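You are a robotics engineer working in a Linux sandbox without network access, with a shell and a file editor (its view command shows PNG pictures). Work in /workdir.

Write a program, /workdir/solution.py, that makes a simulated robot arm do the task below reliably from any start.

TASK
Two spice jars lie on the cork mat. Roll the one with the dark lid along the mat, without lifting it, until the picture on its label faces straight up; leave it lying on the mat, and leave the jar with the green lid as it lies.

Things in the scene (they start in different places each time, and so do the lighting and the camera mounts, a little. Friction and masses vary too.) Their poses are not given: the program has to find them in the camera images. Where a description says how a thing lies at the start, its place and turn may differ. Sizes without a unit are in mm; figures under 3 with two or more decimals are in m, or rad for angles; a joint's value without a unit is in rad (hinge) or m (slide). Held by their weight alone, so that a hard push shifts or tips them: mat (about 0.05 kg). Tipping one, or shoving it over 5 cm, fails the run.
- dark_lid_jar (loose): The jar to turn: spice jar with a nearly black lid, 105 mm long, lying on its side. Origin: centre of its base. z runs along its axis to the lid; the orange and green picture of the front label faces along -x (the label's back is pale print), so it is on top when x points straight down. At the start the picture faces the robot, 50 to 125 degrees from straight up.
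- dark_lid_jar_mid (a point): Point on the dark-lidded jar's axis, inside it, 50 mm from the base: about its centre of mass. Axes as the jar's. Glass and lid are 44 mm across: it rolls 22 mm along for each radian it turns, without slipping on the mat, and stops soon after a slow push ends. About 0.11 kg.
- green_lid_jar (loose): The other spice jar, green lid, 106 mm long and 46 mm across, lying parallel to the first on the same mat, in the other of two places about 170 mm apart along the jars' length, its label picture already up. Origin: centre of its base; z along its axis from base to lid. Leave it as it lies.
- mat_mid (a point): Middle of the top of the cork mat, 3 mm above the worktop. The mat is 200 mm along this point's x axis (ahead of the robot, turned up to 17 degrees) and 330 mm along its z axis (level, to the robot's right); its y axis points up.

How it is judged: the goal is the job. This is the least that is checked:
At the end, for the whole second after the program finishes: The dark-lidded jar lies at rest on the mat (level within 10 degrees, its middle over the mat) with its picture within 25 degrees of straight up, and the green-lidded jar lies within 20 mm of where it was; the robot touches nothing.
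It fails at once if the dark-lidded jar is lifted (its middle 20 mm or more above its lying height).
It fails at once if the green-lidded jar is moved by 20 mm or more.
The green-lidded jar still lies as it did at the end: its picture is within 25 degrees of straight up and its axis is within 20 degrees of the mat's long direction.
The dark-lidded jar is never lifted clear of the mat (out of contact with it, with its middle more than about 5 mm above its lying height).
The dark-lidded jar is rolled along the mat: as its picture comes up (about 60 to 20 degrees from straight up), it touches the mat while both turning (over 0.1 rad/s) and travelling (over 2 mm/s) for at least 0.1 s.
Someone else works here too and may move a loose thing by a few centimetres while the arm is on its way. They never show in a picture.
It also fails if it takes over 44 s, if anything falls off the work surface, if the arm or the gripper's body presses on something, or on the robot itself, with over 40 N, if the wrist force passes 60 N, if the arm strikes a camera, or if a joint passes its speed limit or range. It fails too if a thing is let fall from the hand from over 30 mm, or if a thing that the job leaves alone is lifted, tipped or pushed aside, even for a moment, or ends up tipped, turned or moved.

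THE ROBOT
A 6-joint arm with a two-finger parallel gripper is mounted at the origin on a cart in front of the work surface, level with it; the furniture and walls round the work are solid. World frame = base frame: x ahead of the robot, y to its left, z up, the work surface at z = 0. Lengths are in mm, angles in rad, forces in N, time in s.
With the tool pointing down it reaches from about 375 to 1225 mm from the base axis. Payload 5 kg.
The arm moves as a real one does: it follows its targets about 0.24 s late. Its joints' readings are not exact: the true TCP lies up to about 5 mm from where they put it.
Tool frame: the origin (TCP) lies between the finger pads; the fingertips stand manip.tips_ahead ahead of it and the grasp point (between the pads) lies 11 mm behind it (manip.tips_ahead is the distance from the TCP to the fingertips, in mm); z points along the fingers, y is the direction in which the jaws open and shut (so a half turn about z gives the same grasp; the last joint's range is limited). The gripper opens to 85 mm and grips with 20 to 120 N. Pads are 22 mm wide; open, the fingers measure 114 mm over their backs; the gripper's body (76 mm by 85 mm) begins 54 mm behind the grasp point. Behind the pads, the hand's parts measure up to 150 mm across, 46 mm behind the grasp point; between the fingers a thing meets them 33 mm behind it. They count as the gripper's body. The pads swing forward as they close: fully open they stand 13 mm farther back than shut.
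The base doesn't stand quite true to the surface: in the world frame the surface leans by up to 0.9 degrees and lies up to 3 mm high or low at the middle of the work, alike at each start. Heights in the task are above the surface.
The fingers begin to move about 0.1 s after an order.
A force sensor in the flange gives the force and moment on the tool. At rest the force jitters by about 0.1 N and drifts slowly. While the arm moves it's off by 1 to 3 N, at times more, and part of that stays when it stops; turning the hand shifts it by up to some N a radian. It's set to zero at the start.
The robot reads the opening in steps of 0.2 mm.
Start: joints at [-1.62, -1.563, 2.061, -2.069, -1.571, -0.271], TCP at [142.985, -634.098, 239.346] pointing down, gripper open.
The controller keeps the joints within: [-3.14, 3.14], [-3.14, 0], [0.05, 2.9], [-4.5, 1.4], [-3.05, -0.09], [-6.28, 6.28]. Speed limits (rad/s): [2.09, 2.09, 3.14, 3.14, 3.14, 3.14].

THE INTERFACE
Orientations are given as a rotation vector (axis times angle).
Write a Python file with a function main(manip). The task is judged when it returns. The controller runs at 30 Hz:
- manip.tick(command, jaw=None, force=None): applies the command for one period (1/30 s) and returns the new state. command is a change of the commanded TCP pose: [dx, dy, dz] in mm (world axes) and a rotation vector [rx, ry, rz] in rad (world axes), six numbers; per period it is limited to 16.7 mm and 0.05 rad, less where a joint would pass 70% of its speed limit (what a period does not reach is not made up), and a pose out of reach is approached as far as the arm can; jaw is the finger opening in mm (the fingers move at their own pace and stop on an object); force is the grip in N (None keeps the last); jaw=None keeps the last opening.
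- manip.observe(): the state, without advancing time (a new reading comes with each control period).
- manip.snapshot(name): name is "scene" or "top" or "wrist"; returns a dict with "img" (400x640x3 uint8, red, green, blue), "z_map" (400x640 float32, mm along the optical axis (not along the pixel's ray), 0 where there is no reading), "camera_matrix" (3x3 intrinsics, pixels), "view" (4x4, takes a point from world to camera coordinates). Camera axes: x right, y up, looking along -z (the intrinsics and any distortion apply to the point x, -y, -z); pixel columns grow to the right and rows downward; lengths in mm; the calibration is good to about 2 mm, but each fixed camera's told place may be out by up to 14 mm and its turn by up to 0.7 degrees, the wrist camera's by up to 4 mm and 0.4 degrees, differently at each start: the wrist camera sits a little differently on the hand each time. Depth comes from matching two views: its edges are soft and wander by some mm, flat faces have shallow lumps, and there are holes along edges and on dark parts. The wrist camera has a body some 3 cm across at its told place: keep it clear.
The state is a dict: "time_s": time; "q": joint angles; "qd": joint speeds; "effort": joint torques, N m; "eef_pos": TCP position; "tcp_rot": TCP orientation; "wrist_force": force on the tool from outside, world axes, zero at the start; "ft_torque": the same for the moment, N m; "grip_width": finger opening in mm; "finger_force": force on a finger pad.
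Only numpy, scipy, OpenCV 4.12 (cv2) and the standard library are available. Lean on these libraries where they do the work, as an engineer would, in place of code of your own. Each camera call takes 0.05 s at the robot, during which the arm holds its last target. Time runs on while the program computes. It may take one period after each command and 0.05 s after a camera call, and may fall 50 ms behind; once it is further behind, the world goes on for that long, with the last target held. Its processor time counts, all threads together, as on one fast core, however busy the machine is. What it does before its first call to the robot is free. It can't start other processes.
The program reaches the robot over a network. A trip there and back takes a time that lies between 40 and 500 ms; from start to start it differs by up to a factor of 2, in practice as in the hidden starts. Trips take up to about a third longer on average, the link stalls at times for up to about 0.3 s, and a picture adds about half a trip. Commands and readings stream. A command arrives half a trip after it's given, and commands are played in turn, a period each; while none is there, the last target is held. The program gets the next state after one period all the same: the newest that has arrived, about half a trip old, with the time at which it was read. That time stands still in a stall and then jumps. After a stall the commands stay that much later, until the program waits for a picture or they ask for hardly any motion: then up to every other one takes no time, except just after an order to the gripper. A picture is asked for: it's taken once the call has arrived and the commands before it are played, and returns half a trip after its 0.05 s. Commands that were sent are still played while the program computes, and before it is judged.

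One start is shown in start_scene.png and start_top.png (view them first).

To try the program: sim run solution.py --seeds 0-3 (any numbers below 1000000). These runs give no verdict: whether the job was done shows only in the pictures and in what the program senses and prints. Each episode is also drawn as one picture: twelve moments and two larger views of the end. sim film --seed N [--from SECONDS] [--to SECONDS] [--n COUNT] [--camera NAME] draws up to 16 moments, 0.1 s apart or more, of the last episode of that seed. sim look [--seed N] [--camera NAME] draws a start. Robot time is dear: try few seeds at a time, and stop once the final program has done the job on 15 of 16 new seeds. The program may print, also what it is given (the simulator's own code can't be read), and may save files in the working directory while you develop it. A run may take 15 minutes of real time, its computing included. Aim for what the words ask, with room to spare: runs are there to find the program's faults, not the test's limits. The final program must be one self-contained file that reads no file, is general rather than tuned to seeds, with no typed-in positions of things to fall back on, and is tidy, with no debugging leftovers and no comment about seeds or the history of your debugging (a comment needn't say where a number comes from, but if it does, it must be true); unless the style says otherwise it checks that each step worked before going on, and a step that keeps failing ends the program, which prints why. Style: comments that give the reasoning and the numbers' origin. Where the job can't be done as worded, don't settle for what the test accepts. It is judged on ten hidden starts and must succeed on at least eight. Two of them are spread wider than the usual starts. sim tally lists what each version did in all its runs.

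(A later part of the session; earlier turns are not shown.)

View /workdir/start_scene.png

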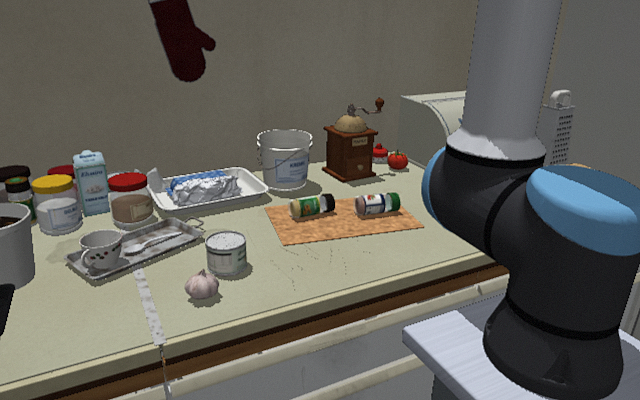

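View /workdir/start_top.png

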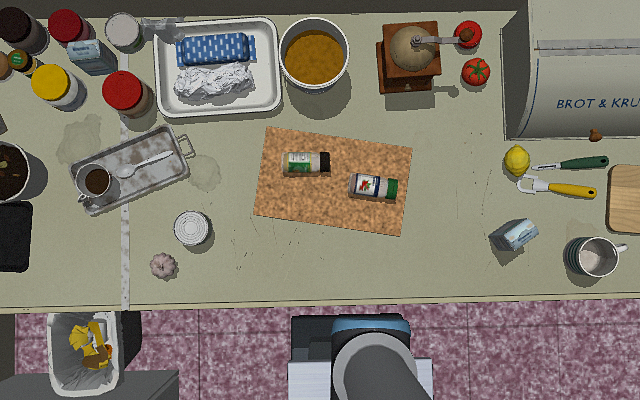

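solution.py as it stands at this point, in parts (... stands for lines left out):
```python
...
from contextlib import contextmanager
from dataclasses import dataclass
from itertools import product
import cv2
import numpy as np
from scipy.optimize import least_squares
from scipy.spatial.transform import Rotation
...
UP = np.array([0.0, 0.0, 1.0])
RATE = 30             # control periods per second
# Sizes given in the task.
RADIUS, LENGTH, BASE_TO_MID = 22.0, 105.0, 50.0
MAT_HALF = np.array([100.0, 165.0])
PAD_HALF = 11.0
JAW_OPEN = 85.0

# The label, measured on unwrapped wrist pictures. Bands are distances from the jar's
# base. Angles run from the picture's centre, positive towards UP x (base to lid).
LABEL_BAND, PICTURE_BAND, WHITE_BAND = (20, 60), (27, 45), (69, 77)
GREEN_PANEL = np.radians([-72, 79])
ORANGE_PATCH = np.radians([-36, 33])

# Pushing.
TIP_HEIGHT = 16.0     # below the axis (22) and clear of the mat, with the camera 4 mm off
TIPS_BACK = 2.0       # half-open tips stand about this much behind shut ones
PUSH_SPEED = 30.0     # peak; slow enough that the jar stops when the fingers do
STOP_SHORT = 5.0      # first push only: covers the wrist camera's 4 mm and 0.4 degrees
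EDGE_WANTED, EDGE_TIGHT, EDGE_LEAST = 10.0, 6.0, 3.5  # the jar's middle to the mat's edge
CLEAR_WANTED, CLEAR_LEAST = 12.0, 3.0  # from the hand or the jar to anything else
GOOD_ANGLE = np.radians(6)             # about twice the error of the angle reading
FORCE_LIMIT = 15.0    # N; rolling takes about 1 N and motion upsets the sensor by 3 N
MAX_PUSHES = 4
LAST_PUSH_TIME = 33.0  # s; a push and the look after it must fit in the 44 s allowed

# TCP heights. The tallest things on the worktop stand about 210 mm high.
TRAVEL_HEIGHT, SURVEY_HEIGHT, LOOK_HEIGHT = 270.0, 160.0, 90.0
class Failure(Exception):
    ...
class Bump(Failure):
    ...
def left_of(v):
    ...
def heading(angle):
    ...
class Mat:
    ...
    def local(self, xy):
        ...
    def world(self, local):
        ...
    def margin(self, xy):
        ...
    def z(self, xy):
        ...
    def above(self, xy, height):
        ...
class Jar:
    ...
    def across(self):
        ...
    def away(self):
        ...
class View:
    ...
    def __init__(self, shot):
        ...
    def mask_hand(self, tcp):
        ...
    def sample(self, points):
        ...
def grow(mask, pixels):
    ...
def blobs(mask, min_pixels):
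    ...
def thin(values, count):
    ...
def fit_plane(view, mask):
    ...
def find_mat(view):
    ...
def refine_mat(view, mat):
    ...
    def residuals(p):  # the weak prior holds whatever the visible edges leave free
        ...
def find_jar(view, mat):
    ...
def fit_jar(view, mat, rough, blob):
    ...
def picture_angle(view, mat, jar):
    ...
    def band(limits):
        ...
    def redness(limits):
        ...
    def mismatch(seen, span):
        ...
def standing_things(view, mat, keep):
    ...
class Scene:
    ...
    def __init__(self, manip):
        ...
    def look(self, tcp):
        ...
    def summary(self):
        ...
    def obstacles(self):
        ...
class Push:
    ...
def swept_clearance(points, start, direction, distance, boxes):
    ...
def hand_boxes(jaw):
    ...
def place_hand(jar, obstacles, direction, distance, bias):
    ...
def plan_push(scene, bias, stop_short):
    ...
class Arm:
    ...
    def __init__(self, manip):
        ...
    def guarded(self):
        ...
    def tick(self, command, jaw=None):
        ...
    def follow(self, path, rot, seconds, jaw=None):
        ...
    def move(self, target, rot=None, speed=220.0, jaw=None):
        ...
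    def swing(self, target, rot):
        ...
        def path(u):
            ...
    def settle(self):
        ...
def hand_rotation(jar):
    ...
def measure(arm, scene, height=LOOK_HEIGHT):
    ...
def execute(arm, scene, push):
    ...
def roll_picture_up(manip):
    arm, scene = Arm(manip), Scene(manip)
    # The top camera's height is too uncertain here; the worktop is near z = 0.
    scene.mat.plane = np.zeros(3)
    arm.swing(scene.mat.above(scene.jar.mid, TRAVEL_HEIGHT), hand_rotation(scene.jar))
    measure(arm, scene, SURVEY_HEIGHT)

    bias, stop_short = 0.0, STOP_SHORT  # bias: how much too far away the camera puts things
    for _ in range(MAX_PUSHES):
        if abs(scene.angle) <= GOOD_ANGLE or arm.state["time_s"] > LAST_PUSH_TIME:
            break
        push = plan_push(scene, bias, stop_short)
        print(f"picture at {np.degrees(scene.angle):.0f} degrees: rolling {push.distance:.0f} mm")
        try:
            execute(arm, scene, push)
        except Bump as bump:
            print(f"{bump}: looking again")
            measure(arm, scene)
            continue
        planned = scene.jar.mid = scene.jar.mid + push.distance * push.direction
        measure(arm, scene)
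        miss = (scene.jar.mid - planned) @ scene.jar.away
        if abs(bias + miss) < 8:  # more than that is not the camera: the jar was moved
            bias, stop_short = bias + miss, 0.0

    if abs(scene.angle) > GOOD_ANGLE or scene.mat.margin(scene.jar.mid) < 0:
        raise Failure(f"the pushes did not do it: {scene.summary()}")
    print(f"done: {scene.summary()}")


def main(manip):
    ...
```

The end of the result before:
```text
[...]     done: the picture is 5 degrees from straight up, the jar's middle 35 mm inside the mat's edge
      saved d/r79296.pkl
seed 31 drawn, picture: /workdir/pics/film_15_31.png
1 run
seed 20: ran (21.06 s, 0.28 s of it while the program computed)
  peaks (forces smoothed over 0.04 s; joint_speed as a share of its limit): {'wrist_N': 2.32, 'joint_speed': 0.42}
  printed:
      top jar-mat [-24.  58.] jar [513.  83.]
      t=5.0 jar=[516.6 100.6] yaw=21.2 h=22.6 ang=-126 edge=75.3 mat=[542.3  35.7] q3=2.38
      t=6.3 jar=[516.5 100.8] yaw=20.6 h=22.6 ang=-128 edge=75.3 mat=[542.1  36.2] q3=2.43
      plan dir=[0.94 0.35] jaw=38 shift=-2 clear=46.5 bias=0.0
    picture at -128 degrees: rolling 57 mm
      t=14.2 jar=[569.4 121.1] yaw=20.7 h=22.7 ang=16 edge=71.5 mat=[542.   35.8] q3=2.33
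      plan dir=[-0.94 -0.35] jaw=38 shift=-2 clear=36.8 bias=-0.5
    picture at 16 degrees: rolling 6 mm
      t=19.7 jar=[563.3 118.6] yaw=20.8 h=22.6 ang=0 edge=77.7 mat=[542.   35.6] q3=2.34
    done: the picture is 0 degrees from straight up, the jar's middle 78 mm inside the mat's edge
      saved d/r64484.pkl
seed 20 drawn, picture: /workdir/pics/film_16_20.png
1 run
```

```bash
cd /workdir; python3 - <<'E'
s=open('solution.py').read()
s=s.replace("np.radians([-72, 79])","np.radians([-74, 77])").replace("np.radians([-36, 33])","np.radians([-38, 31])")
s=s.replace("""# base. Angles run from the picture's centre, positive towards UP x (base to lid).
""","""# base. Angles are positive towards UP x (base to lid); zero is midway between the centres
# of the picture and of its green panel, which are about 4 degrees apart.
""")
open('solution.py','w').write(s)
E
cat solution.py dbg_tail.py > dbg.py; sim run dbg.py --seeds 100-105 | grep -v -e drawn -e printed -e 'picture at'
```

```text
seed 100: ran (23.77 s, 0.47 s of it while the program computed)
  peaks (forces smoothed over 0.04 s; joint_speed as a share of its limit): {'wrist_N': 1.38, 'joint_speed': 0.51}
      top jar-mat [68. 78.] jar [516.  82.]
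      t=5.2 jar=[529.2 103.5] yaw=-18.7 h=22.5 ang=-120 edge=53.9 mat=[458.1  21.9] q3=2.37
      t=6.7 jar=[528.8 102.1] yaw=-18.7 h=22.5 ang=-120 edge=54.0 mat=[458.1  21.6] q3=2.40
      plan dir=[-0.95  0.32] jaw=38 shift=-2 clear=51.4 bias=0.0
      t=16.4 jar=[447.9 130. ] yaw=-18.8 h=22.7 ang=19 edge=60.4 mat=[458.3  21.6] q3=2.53
      plan dir=[-0.95  0.32] jaw=38 shift=-2 clear=87.0 bias=1.5
      t=22.4 jar=[441.1 132.9] yaw=-18.5 h=22.5 ang=2 edge=53.0 mat=[458.3  21.7] q3=2.53
    done: the picture is 2 degrees from straight up, the jar's middle 53 mm inside the mat's edge
      saved d/r41282.pkl
seed 101: ran (18.95 s, 0.35 s of it while the program computed)
  peaks (forces smoothed over 0.04 s; joint_speed as a share of its limit): {'wrist_N': 1.11, 'joint_speed': 0.36}
      top jar-mat [ 30. -66.] jar [ 566. -106.]
      t=5.0 jar=[ 565.1 -103.6] yaw=28.5 h=22.6 ang=-77 edge=74.0 mat=[535.1 -37.5] q3=2.28
      t=6.3 jar=[ 564.6 -102.3] yaw=28.1 h=22.7 ang=-78 edge=74.4 mat=[535.1 -37.4] q3=2.34
      plan dir=[0.88 0.47] jaw=38 shift=-2 clear=41.4 bias=0.0
      t=12.5 jar=[588.3 -91. ] yaw=27.5 h=22.7 ang=-13 edge=50.1 mat=[535.2 -37.5] q3=2.31
      plan dir=[0.89 0.46] jaw=38 shift=-2 clear=42.5 bias=1.3
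      t=17.6 jar=[592.6 -88.6] yaw=27.8 h=22.7 ang=-1 edge=45.7 mat=[535.2 -37.6] q3=2.30
    done: the picture is -1 degrees from straight up, the jar's middle 46 mm inside the mat's edge
      saved d/r60350.pkl
seed 102: ran (19.76 s, 0.4 s of it while the program computed)
  peaks (forces smoothed over 0.04 s; joint_speed as a share of its limit): {'wrist_N': 1.07, 'joint_speed': 0.44}
      top jar-mat [-35. -80.] jar [ 434. -157.]
      t=5.0 jar=[ 420.7 -166.5] yaw=-22.4 h=22.5 ang=-93 edge=78.5 mat=[451.9 -87.3] q3=2.46
      t=6.3 jar=[ 420.7 -166.1] yaw=-22.9 h=22.5 ang=-93 edge=78.1 mat=[452.1 -86.7] q3=2.55
      plan dir=[ 0.92 -0.39] jaw=38 shift=-2 clear=40.2 bias=0.0
      t=13.1 jar=[ 446.9 -177.4] yaw=-22.9 h=22.6 ang=-20 edge=74.3 mat=[452.1 -86.6] q3=2.50
      plan dir=[ 0.92 -0.39] jaw=38 shift=-2 clear=41.6 bias=-2.1
      t=18.4 jar=[ 453.8 -180.8] yaw=-22.6 h=22.6 ang=-2 edge=71.8 mat=[452.1 -86.7] q3=2.49
    done: the picture is -2 degrees from straight up, the jar's middle 72 mm inside the mat's edge
      saved d/r24126.pkl
seed 103: ran (20.16 s, 0.39 s of it while the program computed)
  peaks (forces smoothed over 0.04 s; joint_speed as a share of its limit): {'wrist_N': 1.12, 'joint_speed': 0.38}
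      top jar-mat [ 2. 57.] jar [552. -37.]
      t=5.2 jar=[547.8 -59.8] yaw=27.9 h=22.5 ang=-100 edge=87.2 mat=[ 547.3 -118.3] q3=2.32
      t=6.7 jar=[547.6 -59.6] yaw=27.4 h=22.5 ang=-100 edge=87.3 mat=[ 547.4 -117.9] q3=2.38
      plan dir=[0.89 0.46] jaw=38 shift=-2 clear=29.9 bias=0.0
      t=13.4 jar=[578.1 -43.7] yaw=27.4 h=22.5 ang=-13 edge=54.2 mat=[ 547.5 -118.1] q3=2.33
      plan dir=[0.89 0.46] jaw=38 shift=-2 clear=32.7 bias=1.0
      t=18.8 jar=[582.2 -41.2] yaw=27.3 h=22.5 ang=0 edge=49.5 mat=[ 547.2 -118.1] q3=2.33
    done: the picture is 0 degrees from straight up, the jar's middle 49 mm inside the mat's edge
      saved d/r92835.pkl
seed 104: ran (19.34 s, 0.42 s of it while the program computed)
  peaks (forces smoothed over 0.04 s; joint_speed as a share of its limit): {'wrist_N': 1.13, 'joint_speed': 0.52}
      top jar-mat [-3. 68.] jar [481.  86.]
      t=5.1 jar=[499.5  82.1] yaw=-18.7 h=22.5 ang=-80 edge=82.6 mat=[501.1  10.4] q3=2.42
      t=6.4 jar=[499.5  81.2] yaw=-18.6 h=22.5 ang=-82 edge=82.8 mat=[501.2  10.3] q3=2.46
      plan dir=[ 0.95 -0.32] jaw=38 shift=-2 clear=42.1 bias=0.0
      t=12.6 jar=[525.6  72.9] yaw=-19.0 h=22.5 ang=-13 edge=89.9 mat=[501.1  10.3] q3=2.42
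      plan dir=[ 0.95 -0.33] jaw=38 shift=-2 clear=42.2 bias=0.9
      t=18.0 jar=[530.3  71.4] yaw=-19.2 h=22.6 ang=1 edge=85.0 mat=[501.1  10.1] q3=2.41
    done: the picture is 1 degrees from straight up, the jar's middle 85 mm inside the mat's edge
      saved d/r2478.pkl
seed 105: ran (19.54 s, 0.35 s of it while the program computed)
  peaks (forces smoothed over 0.04 s; joint_speed as a share of its limit): {'wrist_N': 1.23, 'joint_speed': 0.47}
      top jar-mat [ 35. -76.] jar [592.  76.]
      t=5.0 jar=[581.6  61.3] yaw=4.0 h=22.6 ang=-91 edge=61.8 mat=[542.6 132.3] q3=2.25
      t=6.3 jar=[581.4  61.7] yaw=4.1 h=22.5 ang=-91 edge=61.9 mat=[542.5 132.8] q3=2.33
      plan dir=[1.   0.07] jaw=38 shift=-2 clear=36.0 bias=0.0
      t=13.0 jar=[609.8  63.9] yaw=3.9 h=22.5 ang=-18 edge=32.9 mat=[541.8 132.6] q3=2.27
      plan dir=[1.   0.07] jaw=38 shift=-2 clear=43.3 bias=-1.5
      t=18.2 jar=[616.6  64.3] yaw=3.8 h=22.6 ang=-2 edge=26.2 mat=[542.  132.6] q3=2.27
    done: the picture is -2 degrees from straight up, the jar's middle 26 mm inside the mat's edge
      saved d/r37384.pkl
6 run
```

```bash
cd /workdir; cat > chk.py <<'E'
import pickle,glob,copy,cv2,numpy as np,solution as S
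class M:
    def __init__(s,sh):s.sh=sh;s.k=0
    def snapshot(s,n):return s.sh[s.k]
ims=[]
for f in sorted(glob.glob('d/r*')):
    sh=pickle.load(open(f,'rb'));m=M(sh);sc=S.Scene(m);sc.mat.plane=np.zeros(3);m0=copy.deepcopy(sc.mat);G=[]
    for m.k in range(1,len(sh)):
        sc.look(sh[m.k]['st']['eef_pos'])
        if m.k==1:ref=sc.mat
        v=S.View(sh[m.k]);h=v.z-sc.mat.z(v.xy);d=v.xy-sc.jar.mid
        g=v.valid&(h>25)&(h<55)&(sc.mat.margin(v.xy)>0)&~((abs(d@sc.jar.axis)<60)&(abs(d@sc.jar.across)<30))
        l=sc.mat.local(v.xy[g]);side=np.sign(np.median(l[:,1])-sc.mat.local(sc.jar.mid)[1]) if g.sum()>300 else 0
        if side:
            e=np.percentile(l[:,1]*side,2);G.append(np.r_[np.percentile(l[l[:,1]*side<e+15,0],[3,97]).mean(),e])
    err=[];m.k=1
    for a in range(8):
        sc.mat=S.Mat(m0.centre+35*S.heading(a*.785),m0.yaw+.1*(-1)**a,np.zeros(3))
        try:sc.look(sh[1]['st']['eef_pos']);err.append(np.linalg.norm(sc.mat.centre-ref.centre))
        except S.Failure:err.append(-1)
    print(f,'green shift',np.linalg.norm(np.array(G[1:])-G[0],axis=1).round(1),'mat err',np.round(err,1))
    ims.append(sh[-1]['img'][100:320,130:610,::-1])
ims+=[ims[0]*0]*3
cv2.imwrite('a.png',np.vstack([np.hstack(ims[i:i+4]) for i in range(0,16,4)]))
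E
python3 chk.py
```

View /workdir/a.png

```text
d/r24126.pkl green shift [4.4 3.  7.3] mat err [0.3 0.  0.  0.  0.  0.  0.  0. ]
d/r2478.pkl green shift [ 9.6  8.9 12.7] mat err [0.  0.  0.  0.  0.1 0.  0.  0. ]
d/r37384.pkl green shift [2.6 1.8 2.8] mat err [0.1 0.1 0.1 0.  0.  0.  0.  0. ]
d/r41282.pkl green shift [1.3 1.5 1.7] mat err [0.  0.  0.  0.  0.  0.  0.4 0. ]
d/r55188.pkl green shift [22.2  1.5 28.7] mat err [0.  0.  0.  0.  0.1 0.  0.  0. ]
d/r60350.pkl green shift [3.4 1.7 2.1] mat err [0. 0. 0. 0. 0. 0. 0. 0.]
d/r64484.pkl green shift [16.7  0.8  1. ] mat err [0.  0.  0.  0.  0.1 0.  0.  0. ]
d/r677.pkl green shift [0.4 1.3 1.7] mat err [0.  0.  0.1 0.1 0.  0.  0.  0. ]
d/r76583.pkl green shift [1.5 0.8 1.5] mat err [0.  0.1 0.1 0.  0.  0.  0.  0. ]
d/r79296.pkl green shift [ 0.3 18.1] mat err [0.5 0.  0.  0.  0.  0.  0.  0. ]
d/r82425.pkl green shift [0.5 2.6 3.9] mat err [0.  0.  0.  0.1 0.2 0.  0.  0. ]
d/r92835.pkl green shift [1.  0.7 0.8] mat err [0.  0.  0.2 0.1 0.  0.  0.  0. ]
d/r9758.pkl green shift [1.2 1.1 1.4] mat err [0.1 0.  0.  0.  0.  0.  0.  0. ]
```

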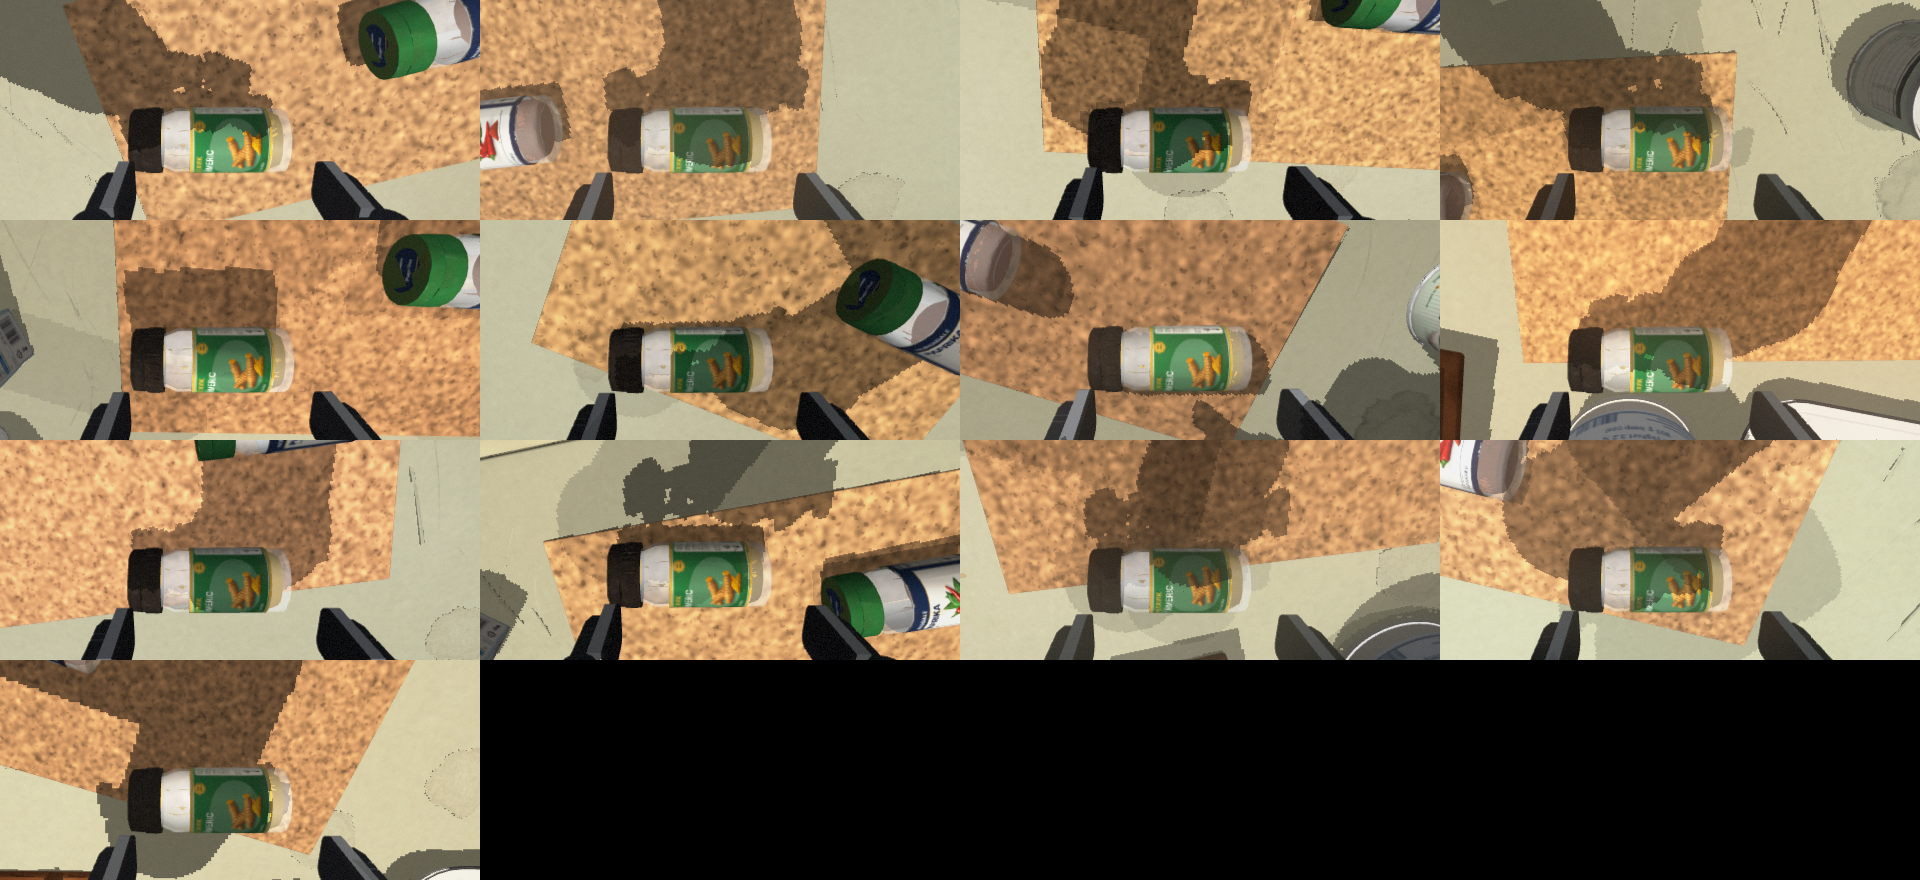

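```bash
cd /workdir; sed -i 's/v=S.View(sh\[m.k\]);/v=S.View(sh[m.k]);v.mask_hand(sh[m.k]["st"]["eef_pos"]);/; s/^        l=sc.mat.local/        g=max(S.blobs(g,50),key=np.sum)\n&/; s/range(8)/range(0)/' chk.py; python3 chk.py; cat solution.py | sed -n '300,480p'
```

```text
d/r24126.pkl green shift [1.4 1.3 1.1] mat err []
d/r2478.pkl green shift [0.4 0.4 0.6] mat err []
d/r37384.pkl green shift [0.7 1.5 2.4] mat err []
d/r41282.pkl green shift [1.3 2.5 2.6] mat err []
d/r55188.pkl green shift [0.4 1.2 1.7] mat err []
d/r60350.pkl green shift [3.5 3.1 2. ] mat err []
d/r64484.pkl green shift [0.1 1.4 1.6] mat err []
d/r677.pkl green shift [0.4 1.2 1.7] mat err []
d/r76583.pkl green shift [0.7 0.7 1.4] mat err []
d/r79296.pkl green shift [0.4 9.6] mat err []
d/r82425.pkl green shift [0.2 2.7 4. ] mat err []
d/r92835.pkl green shift [1.5 0.1 0.4] mat err []
d/r9758.pkl green shift [1.6 2.3 2.8] mat err []
    height = view.z - mat.z(view.xy)
    keep = cv2.erode((keep & view.valid & (height > 14)).astype(np.uint8), np.ones((3, 3))) > 0
    return np.c_[view.xy[keep], height[keep]]


class Scene:
    """What is known of the mat, the jar, its picture and the things around them."""

    def __init__(self, manip):
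        self.manip = manip
        view = View(manip.snapshot("top"))
        self.mat = find_mat(view)
        try:
            self.jar, _ = find_jar(view, self.mat)
        except Failure:  # from 1.4 m two close jars may merge: search from the mat's middle
            self.jar = Jar(self.mat.centre, left_of(heading(self.mat.yaw)), RADIUS)
        self.angle = None
        # Clutter is kept relative to the mat, so that the wrist camera's better fix on
        # the mat also removes the top camera's error from it.
        margin = self.mat.margin(view.xy)
        self.clutter = standing_things(view, self.mat, (margin < -15) & (margin > -200))
        self.clutter[:, :2] = self.mat.local(self.clutter[:, :2])
        self.on_mat = []

    def look(self, tcp):
        view = View(self.manip.snapshot("wrist"))
        view.mask_hand(tcp)
        self.mat = refine_mat(view, self.mat)
        self.jar, blob = find_jar(view, self.mat)  # aims the next look, should the fit fail
        self.jar = fit_jar(view, self.mat, self.jar, blob)
        self.angle = picture_angle(view, self.mat, self.jar)
        xy = view.xy - self.jar.mid
        on_jar = (np.abs(xy @ self.jar.axis) < 62) & (np.abs(xy @ self.jar.across) < 36)
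        others = standing_things(view, self.mat, ~on_jar & (self.mat.margin(view.xy) > -15))
        # The view before this one fills in what the fingers hide now.
        self.on_mat = self.on_mat[-1:] + [thin(others, 2000)]

    def summary(self):
        return (f"the picture is {np.degrees(self.angle):.0f} degrees from straight up, the "
                f"jar's middle {self.mat.margin(self.jar.mid):.0f} mm inside the mat's edge")

    def obstacles(self):
        clutter = np.c_[self.mat.world(self.clutter[:, :2]), self.clutter[:, 2]]
        points = np.vstack([clutter, *self.on_mat])
        return points[np.linalg.norm(points[:, :2] - self.jar.mid, axis=1) < 250]


# ------------------------------------------------------------------ planning

@dataclass
class Push:
    direction: np.ndarray
    distance: float    # how far the jar is to roll
    jaw: float
    start: np.ndarray  # xy of the TCP before and after
    end: np.ndarray
    clearance: float


def swept_clearance(points, start, direction, distance, boxes):
    """Least distance from the points to boxes that move from start along direction.

    A box is (half size along the motion, half size across it, height of its bottom).
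    It has no top, since the hand comes straight down and leaves straight up.
    """
    xy = points[:, :2] - start
    along = np.abs(xy @ direction - distance / 2) - distance / 2
    across = np.abs(xy @ left_of(direction))
    gaps = [np.c_[along - deep, across - wide, bottom - points[:, 2]]
            for deep, wide, bottom in boxes]
    return np.linalg.norm(np.maximum(np.vstack(gaps), 0), axis=1).min(initial=np.inf)


def hand_boxes(jaw):
    """Fingers and links as seen in the wrist depth; body and camera from the task."""
    return [(12, jaw / 2 + 14, TIP_HEIGHT),
            (17, jaw / 2 + 37, TIP_HEIGHT + 35),
            (38, jaw / 2 + 37, TIP_HEIGHT + 68),
            (105, 45, TIP_HEIGHT + 120)]


def place_hand(jar, obstacles, direction, distance, bias):
    """The first hand placing with ample clearance, failing that the roomiest one.

    The preferred 38 mm opening puts both pads on the full-width glass, either side of
    the centre of mass. Narrower or shifted placings get past a close neighbour.
    """
    pushes = []
    for jaw, shift, gap in product((38, 22, 10), (-2, 6, -10, 14, -18), (12, 8)):
        if abs(shift) > jaw / 2 + 7:  # the centre of mass must stay within the pads
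            continue
        touch = jar.mid + shift * jar.axis - (RADIUS + PAD_HALF) * direction - bias * jar.away
        start = touch - gap * direction
        clearance = swept_clearance(obstacles, start, direction, gap + distance, hand_boxes(jaw))
        pushes.append(Push(direction, distance, jaw, start, touch + distance * direction,
                           clearance))
        if clearance >= CLEAR_WANTED:
            break
    return max(pushes, key=lambda push: push.clearance)


def plan_push(scene, bias, stop_short):
    """Roll the short way round if there is room, else the long way, else as far as fits.

    Away from the robot is the short way at the start, but may lead off the mat's far edge.
    """
    jar, obstacles = scene.jar, scene.obstacles()
    direction, needed = -np.sign(scene.angle) * jar.across, abs(scene.angle) * RADIUS
    options = [(direction, needed, EDGE_WANTED)]
    if needed > 10:  # a whole turn back is no way to mend a small error
        options.append((-direction, 2 * np.pi * RADIUS - needed, EDGE_WANTED))
    # Boxed in: give up to 5 mm (13 degrees) of roll before going any nearer to the edge.
    options += [(direction, d, EDGE_TIGHT if needed - d < 5 else EDGE_LEAST)
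                for d in np.arange(needed, 1.5, -0.5)]
    for direction, distance, edge in options:
        if scene.mat.margin(jar.mid + distance * direction) < edge:
            continue
        centre = jar.mid + (LENGTH / 2 - BASE_TO_MID) * jar.axis
        if swept_clearance(obstacles, centre + RADIUS / 2 * direction, direction, distance,
                           [(RADIUS / 2, LENGTH / 2, 0)]) < CLEAR_LEAST:
            continue
        push = place_hand(jar, obstacles, direction,
                          max(distance - stop_short, distance / 2), bias)
        if push.clearance >= CLEAR_LEAST:
            return push
    raise Failure(f"no room to roll the jar any further: {scene.summary()}")


# -------------------------------------------------------------------- motion

class Arm:
    """Smooth moves with the tool pointing down, as a position and a turn about z."""

    def __init__(self, manip):
        self.manip = manip
        self.state = manip.observe()
        self.pos = np.array(self.state["eef_pos"])
        self.rot = Rotation.from_rotvec(self.state["tcp_rot"])
        self.rest_force = None

    @contextmanager
    def guarded(self):
        """Within this, a change of force raises Bump. Turning the hand would upset it."""
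        self.rest_force = np.array(self.state["wrist_force"])
        try:
            yield
        finally:
            self.rest_force = None

    def tick(self, command, jaw=None):
        self.state = self.manip.tick(command, jaw=jaw)
        self.pos = self.pos + command[:3]
        self.rot = Rotation.from_rotvec(command[3:]) * self.rot
        if (self.rest_force is not None
                and np.linalg.norm(self.state["wrist_force"] - self.rest_force) > FORCE_LIMIT):
            raise Bump("the hand met something")

    def follow(self, path, rot, seconds, jaw=None):
        """Play path(0..1), easing in and out (the peak speed is 1.5 times the mean)."""
        u = np.linspace(0, 1, max(8, int(seconds * RATE)) + 1)
        u = u * u * (3 - 2 * u)
        turn = (rot * self.rot.inv()).as_rotvec()
        for before, after in zip(u, u[1:]):
            self.tick(np.r_[path(after) - self.pos, turn * (after - before)], jaw)

    def move(self, target, rot=None, speed=220.0, jaw=None):
        rot = self.rot if rot is None else rot
        start = self.pos
        seconds = 1.5 * max(np.linalg.norm(target - start) / speed,
                            (rot * self.rot.inv()).magnitude() / 0.9)
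        self.follow(lambda u: start + u * (target - start), rot, seconds, jaw)

    def swing(self, target, rot):
        """Go round the base in an arc: a straight line could cut inside the reach.

        3.2 s keeps the last joint, which makes up to 240 degrees, under its 70% limit.
        """
        a, b = (np.array([np.hypot(*p[:2]), np.arctan2(p[1], p[0]), p[2]])
                for p in (self.pos, target))

        def path(u):
```

```bash
cd /workdir; python3 - <<'E'
s=open('solution.py').read()
s=s.replace("# about twice the error of the angle reading","# the angle reading repeats to about 2 degrees")
s=s.replace('"""Fingers and links as seen in the wrist depth; body and camera from the task."""','"""Fingers and links as seen in the wrist depth, the body from the task, and the camera\n    round its told place (85 mm to the side of the TCP and 135 mm behind it)."""')
s=s.replace('"""Smooth moves with the tool pointing down, as a position and a turn about z."""','"""Smooth moves; pos and rot are the pose commanded so far, which the arm trails."""')
open('solution.py','w').write(s)
E
sim run solution.py --seeds 200-207 | grep -v printed
```

```text
seed 200: ran (19.46 s, 0.19 s of it while the program computed)
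  peaks (forces smoothed over 0.04 s; joint_speed as a share of its limit): {'wrist_N': 1.4, 'joint_speed': 0.45}
    picture at -79 degrees: rolling 25 mm
    picture at -17 degrees: rolling 7 mm
    done: the picture is -3 degrees from straight up, the jar's middle 93 mm inside the mat's edge
seed 201: ran (19.15 s, 0.22 s of it while the program computed)
  peaks (forces smoothed over 0.04 s; joint_speed as a share of its limit): {'wrist_N': 1.17, 'joint_speed': 0.43}
    picture at -92 degrees: rolling 30 mm
    picture at -15 degrees: rolling 6 mm
    done: the picture is -2 degrees from straight up, the jar's middle 79 mm inside the mat's edge
seed 202: ran (20.11 s, 0.06 s of it while the program computed)
  peaks (forces smoothed over 0.04 s; joint_speed as a share of its limit): {'wrist_N': 1.29, 'joint_speed': 0.43}
    picture at -114 degrees: rolling 39 mm
    picture at -10 degrees: rolling 4 mm
    done: the picture is 0 degrees from straight up, the jar's middle 35 mm inside the mat's edge
seed 203: ran (19.49 s, 0.17 s of it while the program computed)
  peaks (forces smoothed over 0.04 s; joint_speed as a share of its limit): {'wrist_N': 1.11, 'joint_speed': 0.5}
    picture at -84 degrees: rolling 27 mm
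    picture at -13 degrees: rolling 5 mm
    done: the picture is 0 degrees from straight up, the jar's middle 89 mm inside the mat's edge
seed 204: ran (21.82 s, 0.24 s of it while the program computed)
  peaks (forces smoothed over 0.04 s; joint_speed as a share of its limit): {'wrist_N': 1.95, 'joint_speed': 0.59}
    picture at -73 degrees: rolling 23 mm
    picture at -14 degrees: rolling 5 mm
    done: the picture is 0 degrees from straight up, the jar's middle 78 mm inside the mat's edge
seed 205: ran (18.74 s, 0.07 s of it while the program computed)
  peaks (forces smoothed over 0.04 s; joint_speed as a share of its limit): {'wrist_N': 2.12, 'joint_speed': 0.46}
    picture at -58 degrees: rolling 17 mm
    picture at -24 degrees: rolling 9 mm
    done: the picture is -1 degrees from straight up, the jar's middle 58 mm inside the mat's edge
seed 206: ran (19.78 s, 0.29 s of it while the program computed)
  peaks (forces smoothed over 0.04 s; joint_speed as a share of its limit): {'wrist_N': 1.13, 'joint_speed': 0.4}
    picture at -116 degrees: rolling 40 mm
    picture at -21 degrees: rolling 8 mm
    done: the picture is -1 degrees from straight up, the jar's middle 79 mm inside the mat's edge
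seed 207: ran (19.01 s, 0.19 s of it while the program computed)
  peaks (forces smoothed over 0.04 s; joint_speed as a share of its limit): {'wrist_N': 1.1, 'joint_speed': 0.42}
    picture at -72 degrees: rolling 23 mm
    picture at -25 degrees: rolling 10 mm
    done: the picture is -3 degrees from straight up, the jar's middle 65 mm inside the mat's edge
seed 200 drawn, picture: /workdir/pics/film_30_200.png
seed 201 drawn, picture: /workdir/pics/film_30_201.png
seed 202 drawn, picture: /workdir/pics/film_30_202.png
seed 203 drawn, picture: /workdir/pics/film_30_203.png
seed 204 drawn, picture: /workdir/pics/film_30_204.png
seed 205 drawn, picture: /workdir/pics/film_30_205.png
seed 206 drawn, picture: /workdir/pics/film_30_206.png
seed 207 drawn, picture: /workdir/pics/film_30_207.png
8 run
```

```bash
cd /workdir; sim run solution.py --seeds 208-215 | grep -v -e printed -e drawn; python3 - <<'E'
import cv2,glob,numpy as np
ims=[]
for s in range(200,216):
    i=cv2.imread(glob.glob(f'pics/film_*_{s}.png')[0])[675:];o=np.hstack([i[60:360,100:600],i[50:350,720:1100]]);o=cv2.resize(o,None,fx=.72,fy=.72,interpolation=cv2.INTER_AREA);cv2.putText(o,str(s),(5,20),0,.7,(0,0,255),2);ims.append(o)
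ims+=[ims[0]*0]*2
cv2.imwrite('a.png',np.vstack([np.hstack(ims[i:i+3]) for i in range(0,18,3)]))
E
```

View /workdir/a.png

```text
seed 208: ran (19.88 s, 0.12 s of it while the program computed)
  peaks (forces smoothed over 0.04 s; joint_speed as a share of its limit): {'wrist_N': 1.21, 'joint_speed': 0.38}
    picture at -122 degrees: rolling 42 mm
    picture at -20 degrees: rolling 8 mm
    done: the picture is -2 degrees from straight up, the jar's middle 65 mm inside the mat's edge
seed 209: ran (19.46 s, 0.17 s of it while the program computed)
  peaks (forces smoothed over 0.04 s; joint_speed as a share of its limit): {'wrist_N': 1.29, 'joint_speed': 0.4}
    picture at -104 degrees: rolling 35 mm
    picture at -17 degrees: rolling 7 mm
    done: the picture is -2 degrees from straight up, the jar's middle 40 mm inside the mat's edge
seed 210: ran (19.01 s, 0.24 s of it while the program computed)
  peaks (forces smoothed over 0.04 s; joint_speed as a share of its limit): {'wrist_N': 1.15, 'joint_speed': 0.42}
    picture at -86 degrees: rolling 28 mm
    picture at -12 degrees: rolling 5 mm
    done: the picture is 0 degrees from straight up, the jar's middle 11 mm inside the mat's edge
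seed 211: ran (20.28 s, 0.17 s of it while the program computed)
  peaks (forces smoothed over 0.04 s; joint_speed as a share of its limit): {'wrist_N': 2.3, 'joint_speed': 0.42}
    picture at -93 degrees: rolling 31 mm
    picture at -20 degrees: rolling 8 mm
    done: the picture is -2 degrees from straight up, the jar's middle 78 mm inside the mat's edge
seed 212: ran (14.42 s, 0.08 s of it while the program computed)
  peaks (forces smoothed over 0.04 s; joint_speed as a share of its limit): {'wrist_N': 1.14, 'joint_speed': 0.41}
    picture at -99 degrees: rolling 33 mm
    done: the picture is -5 degrees from straight up, the jar's middle 10 mm inside the mat's edge
seed 213: ran (19.19 s, 0.11 s of it while the program computed)
  peaks (forces smoothed over 0.04 s; joint_speed as a share of its limit): {'wrist_N': 1.11, 'joint_speed': 0.49}
    picture at -57 degrees: rolling 17 mm
    picture at -14 degrees: rolling 5 mm
    done: the picture is -1 degrees from straight up, the jar's middle 68 mm inside the mat's edge
seed 214: ran (18.81 s, 0.19 s of it while the program computed)
  peaks (forces smoothed over 0.04 s; joint_speed as a share of its limit): {'wrist_N': 1.13, 'joint_speed': 0.38}
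    picture at -53 degrees: rolling 15 mm
    picture at -16 degrees: rolling 6 mm
    done: the picture is -4 degrees from straight up, the jar's middle 83 mm inside the mat's edge
seed 215: ran (20.18 s, 0.12 s of it while the program computed)
  peaks (forces smoothed over 0.04 s; joint_speed as a share of its limit): {'wrist_N': 1.12, 'joint_speed': 0.45}
    picture at -94 degrees: rolling 31 mm
    picture at -16 degrees: rolling 6 mm
    done: the picture is -3 degrees from straight up, the jar's middle 88 mm inside the mat's edge
8 run
```

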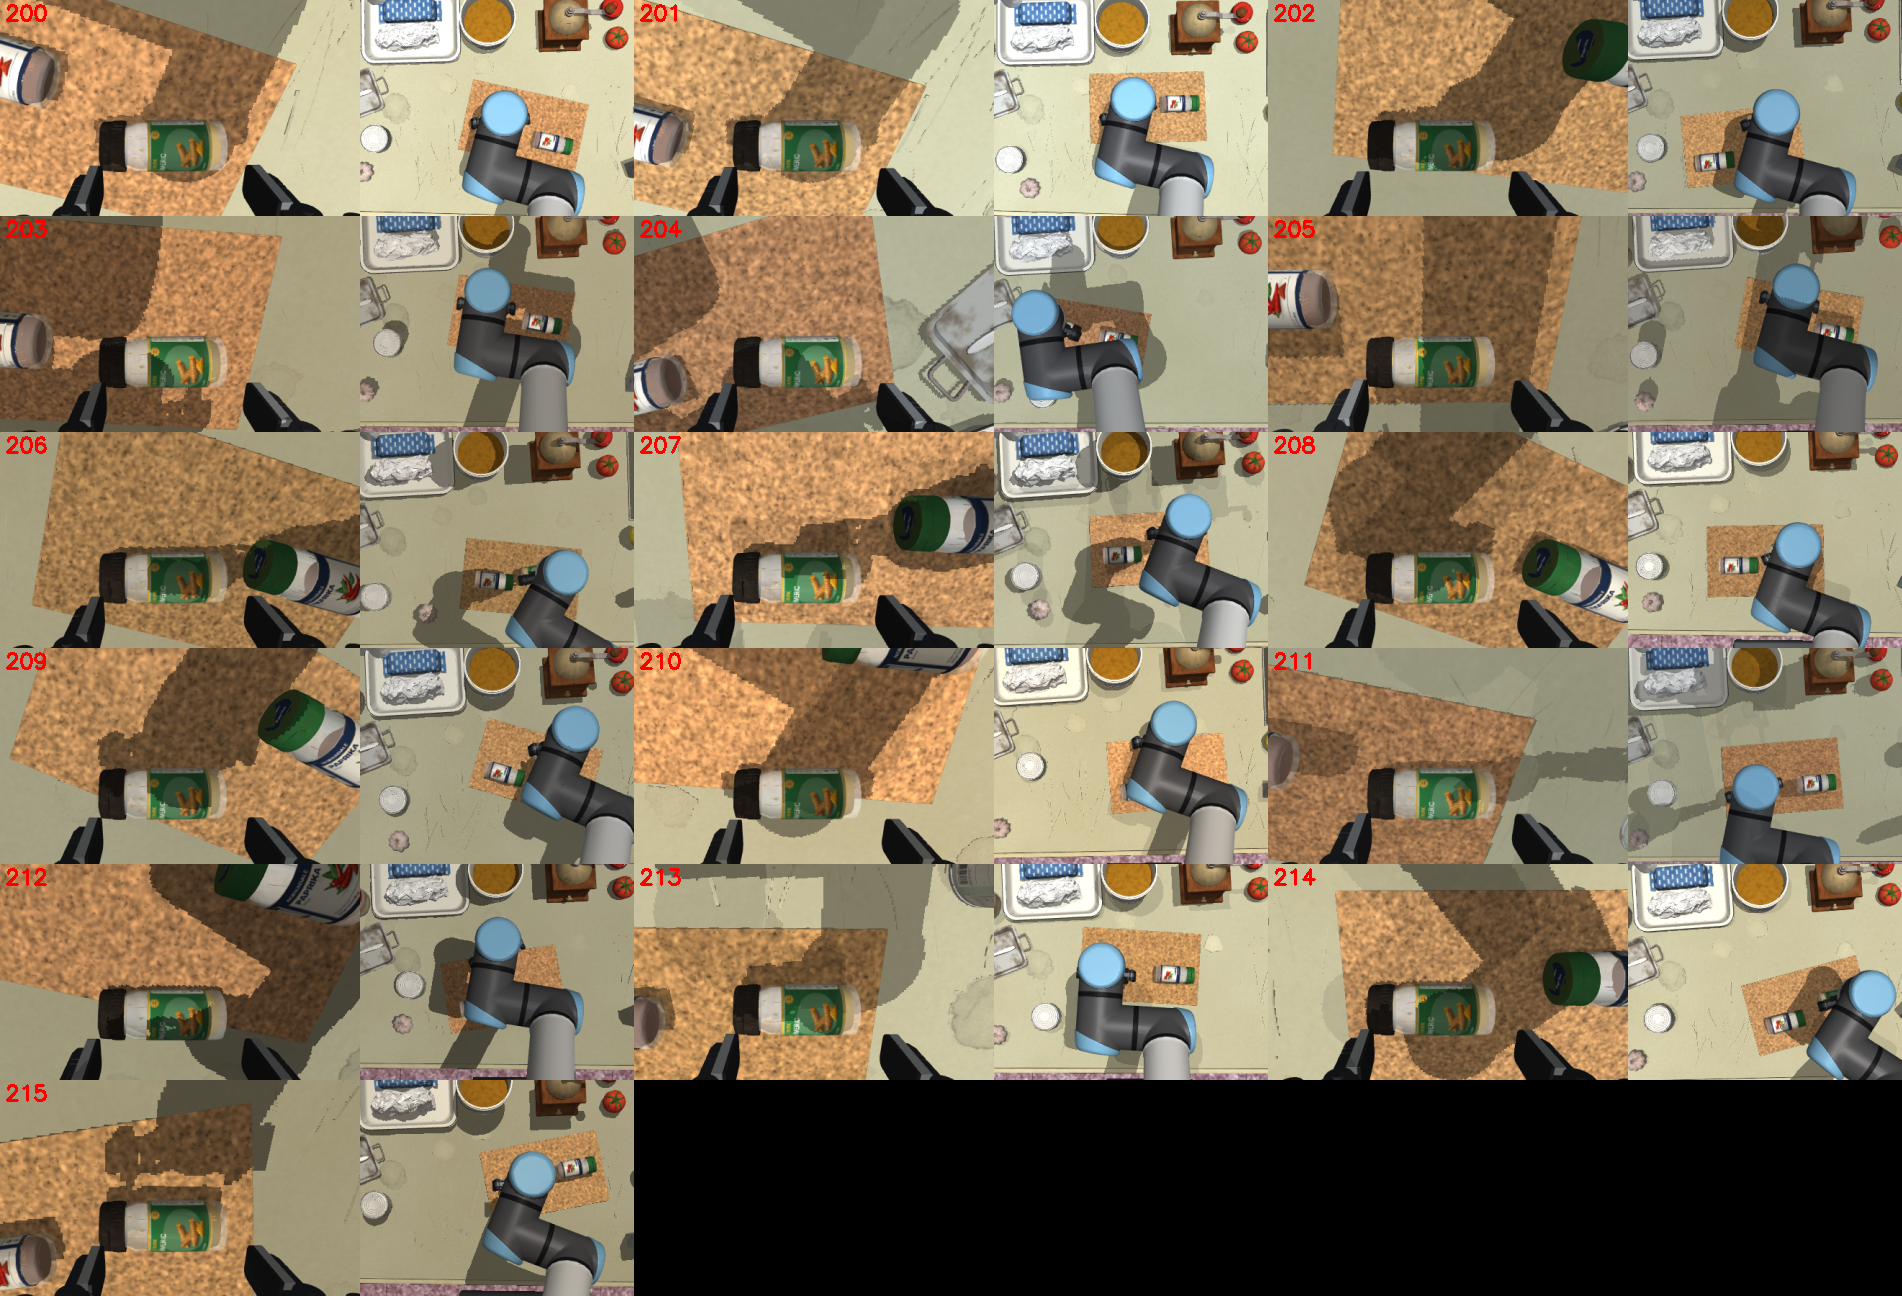

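```bash
cd /workdir; a=$(sim film --seed 204 --from 3 --to 9 --n 12 --camera wrist | grep -o '/workdir.*png'); b=$(sim film --seed 206 --from 6 --to 19.5 --n 12 --camera wrist| grep -o '/workdir.*png'); python3 -c "
import cv2,numpy as np
cv2.imwrite('a.png',np.vstack([cv2.imread('$a'),cv2.imread('$b')]))"; sim tally; grep -n -i -e seed -e debug solution.py
```

View /workdir/a.png

```text
version 1, probe.py: 4 runs, on seeds 0-3; peak wrist force 0 N, highest fall 0 mm, largest shift of a thing to be left alone 0 mm
version 2, probe.py: 1 runs, on seeds 1; peak wrist force 75 N, highest fall 0 mm, largest shift of a thing to be left alone 0 mm
version 3, probe.py: 1 runs, on seeds 0; peak wrist force 1 N, highest fall 0 mm, largest shift of a thing to be left alone 0 mm
version 4, dbg.py: 4 runs, on seeds 1,12,16,25; peak wrist force 2 N, highest fall 0 mm, largest shift of a thing to be left alone 0 mm
version 5, dbg.py: 4 runs, on seeds 1,16,18,31; peak wrist force 2 N, highest fall 0 mm, largest shift of a thing to be left alone 0 mm
version 6, dbg_long.py: 1 runs, on seeds 31; peak wrist force 1 N, highest fall 0 mm, largest shift of a thing to be left alone 0 mm
version 7, dbg_over.py: 1 runs, on seeds 20; peak wrist force 2 N, highest fall 0 mm, largest shift of a thing to be left alone 0 mm
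version 8, dbg.py: 6 runs, on seeds 100-105; peak wrist force 1 N, highest fall 0 mm, largest shift of a thing to be left alone 0 mm
version 9, solution.py as it stands: 16 runs, on seeds 200-215; peak wrist force 2 N, highest fall 0 mm, largest shift of a thing to be left alone 0 mm
```

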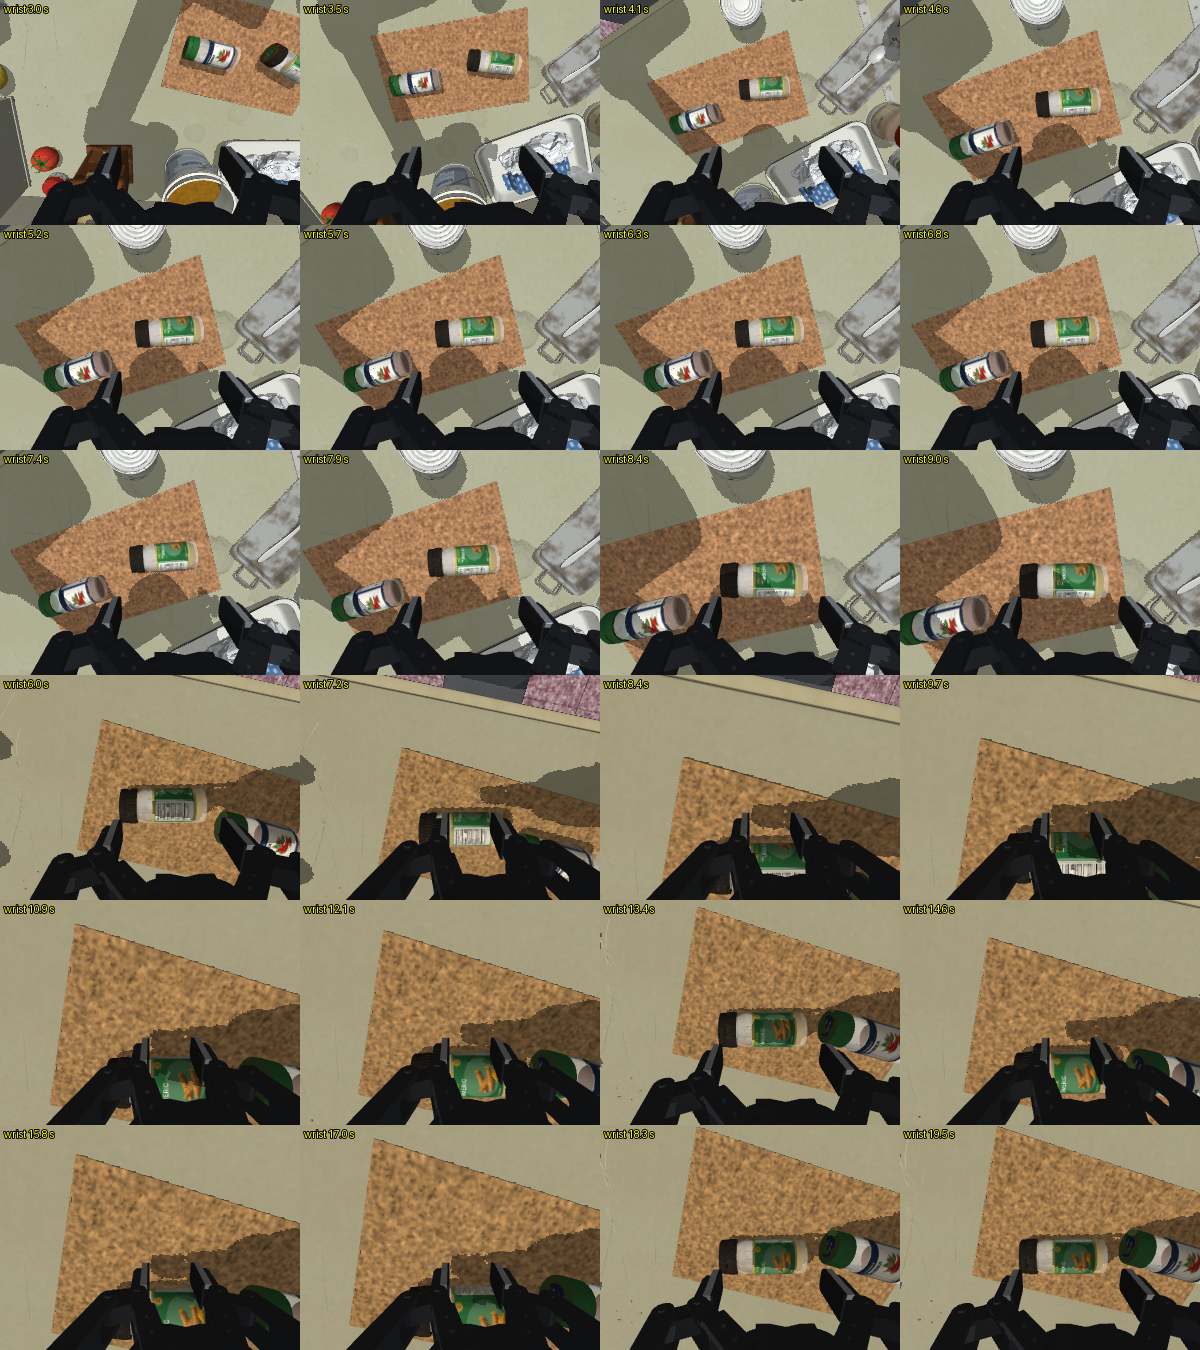

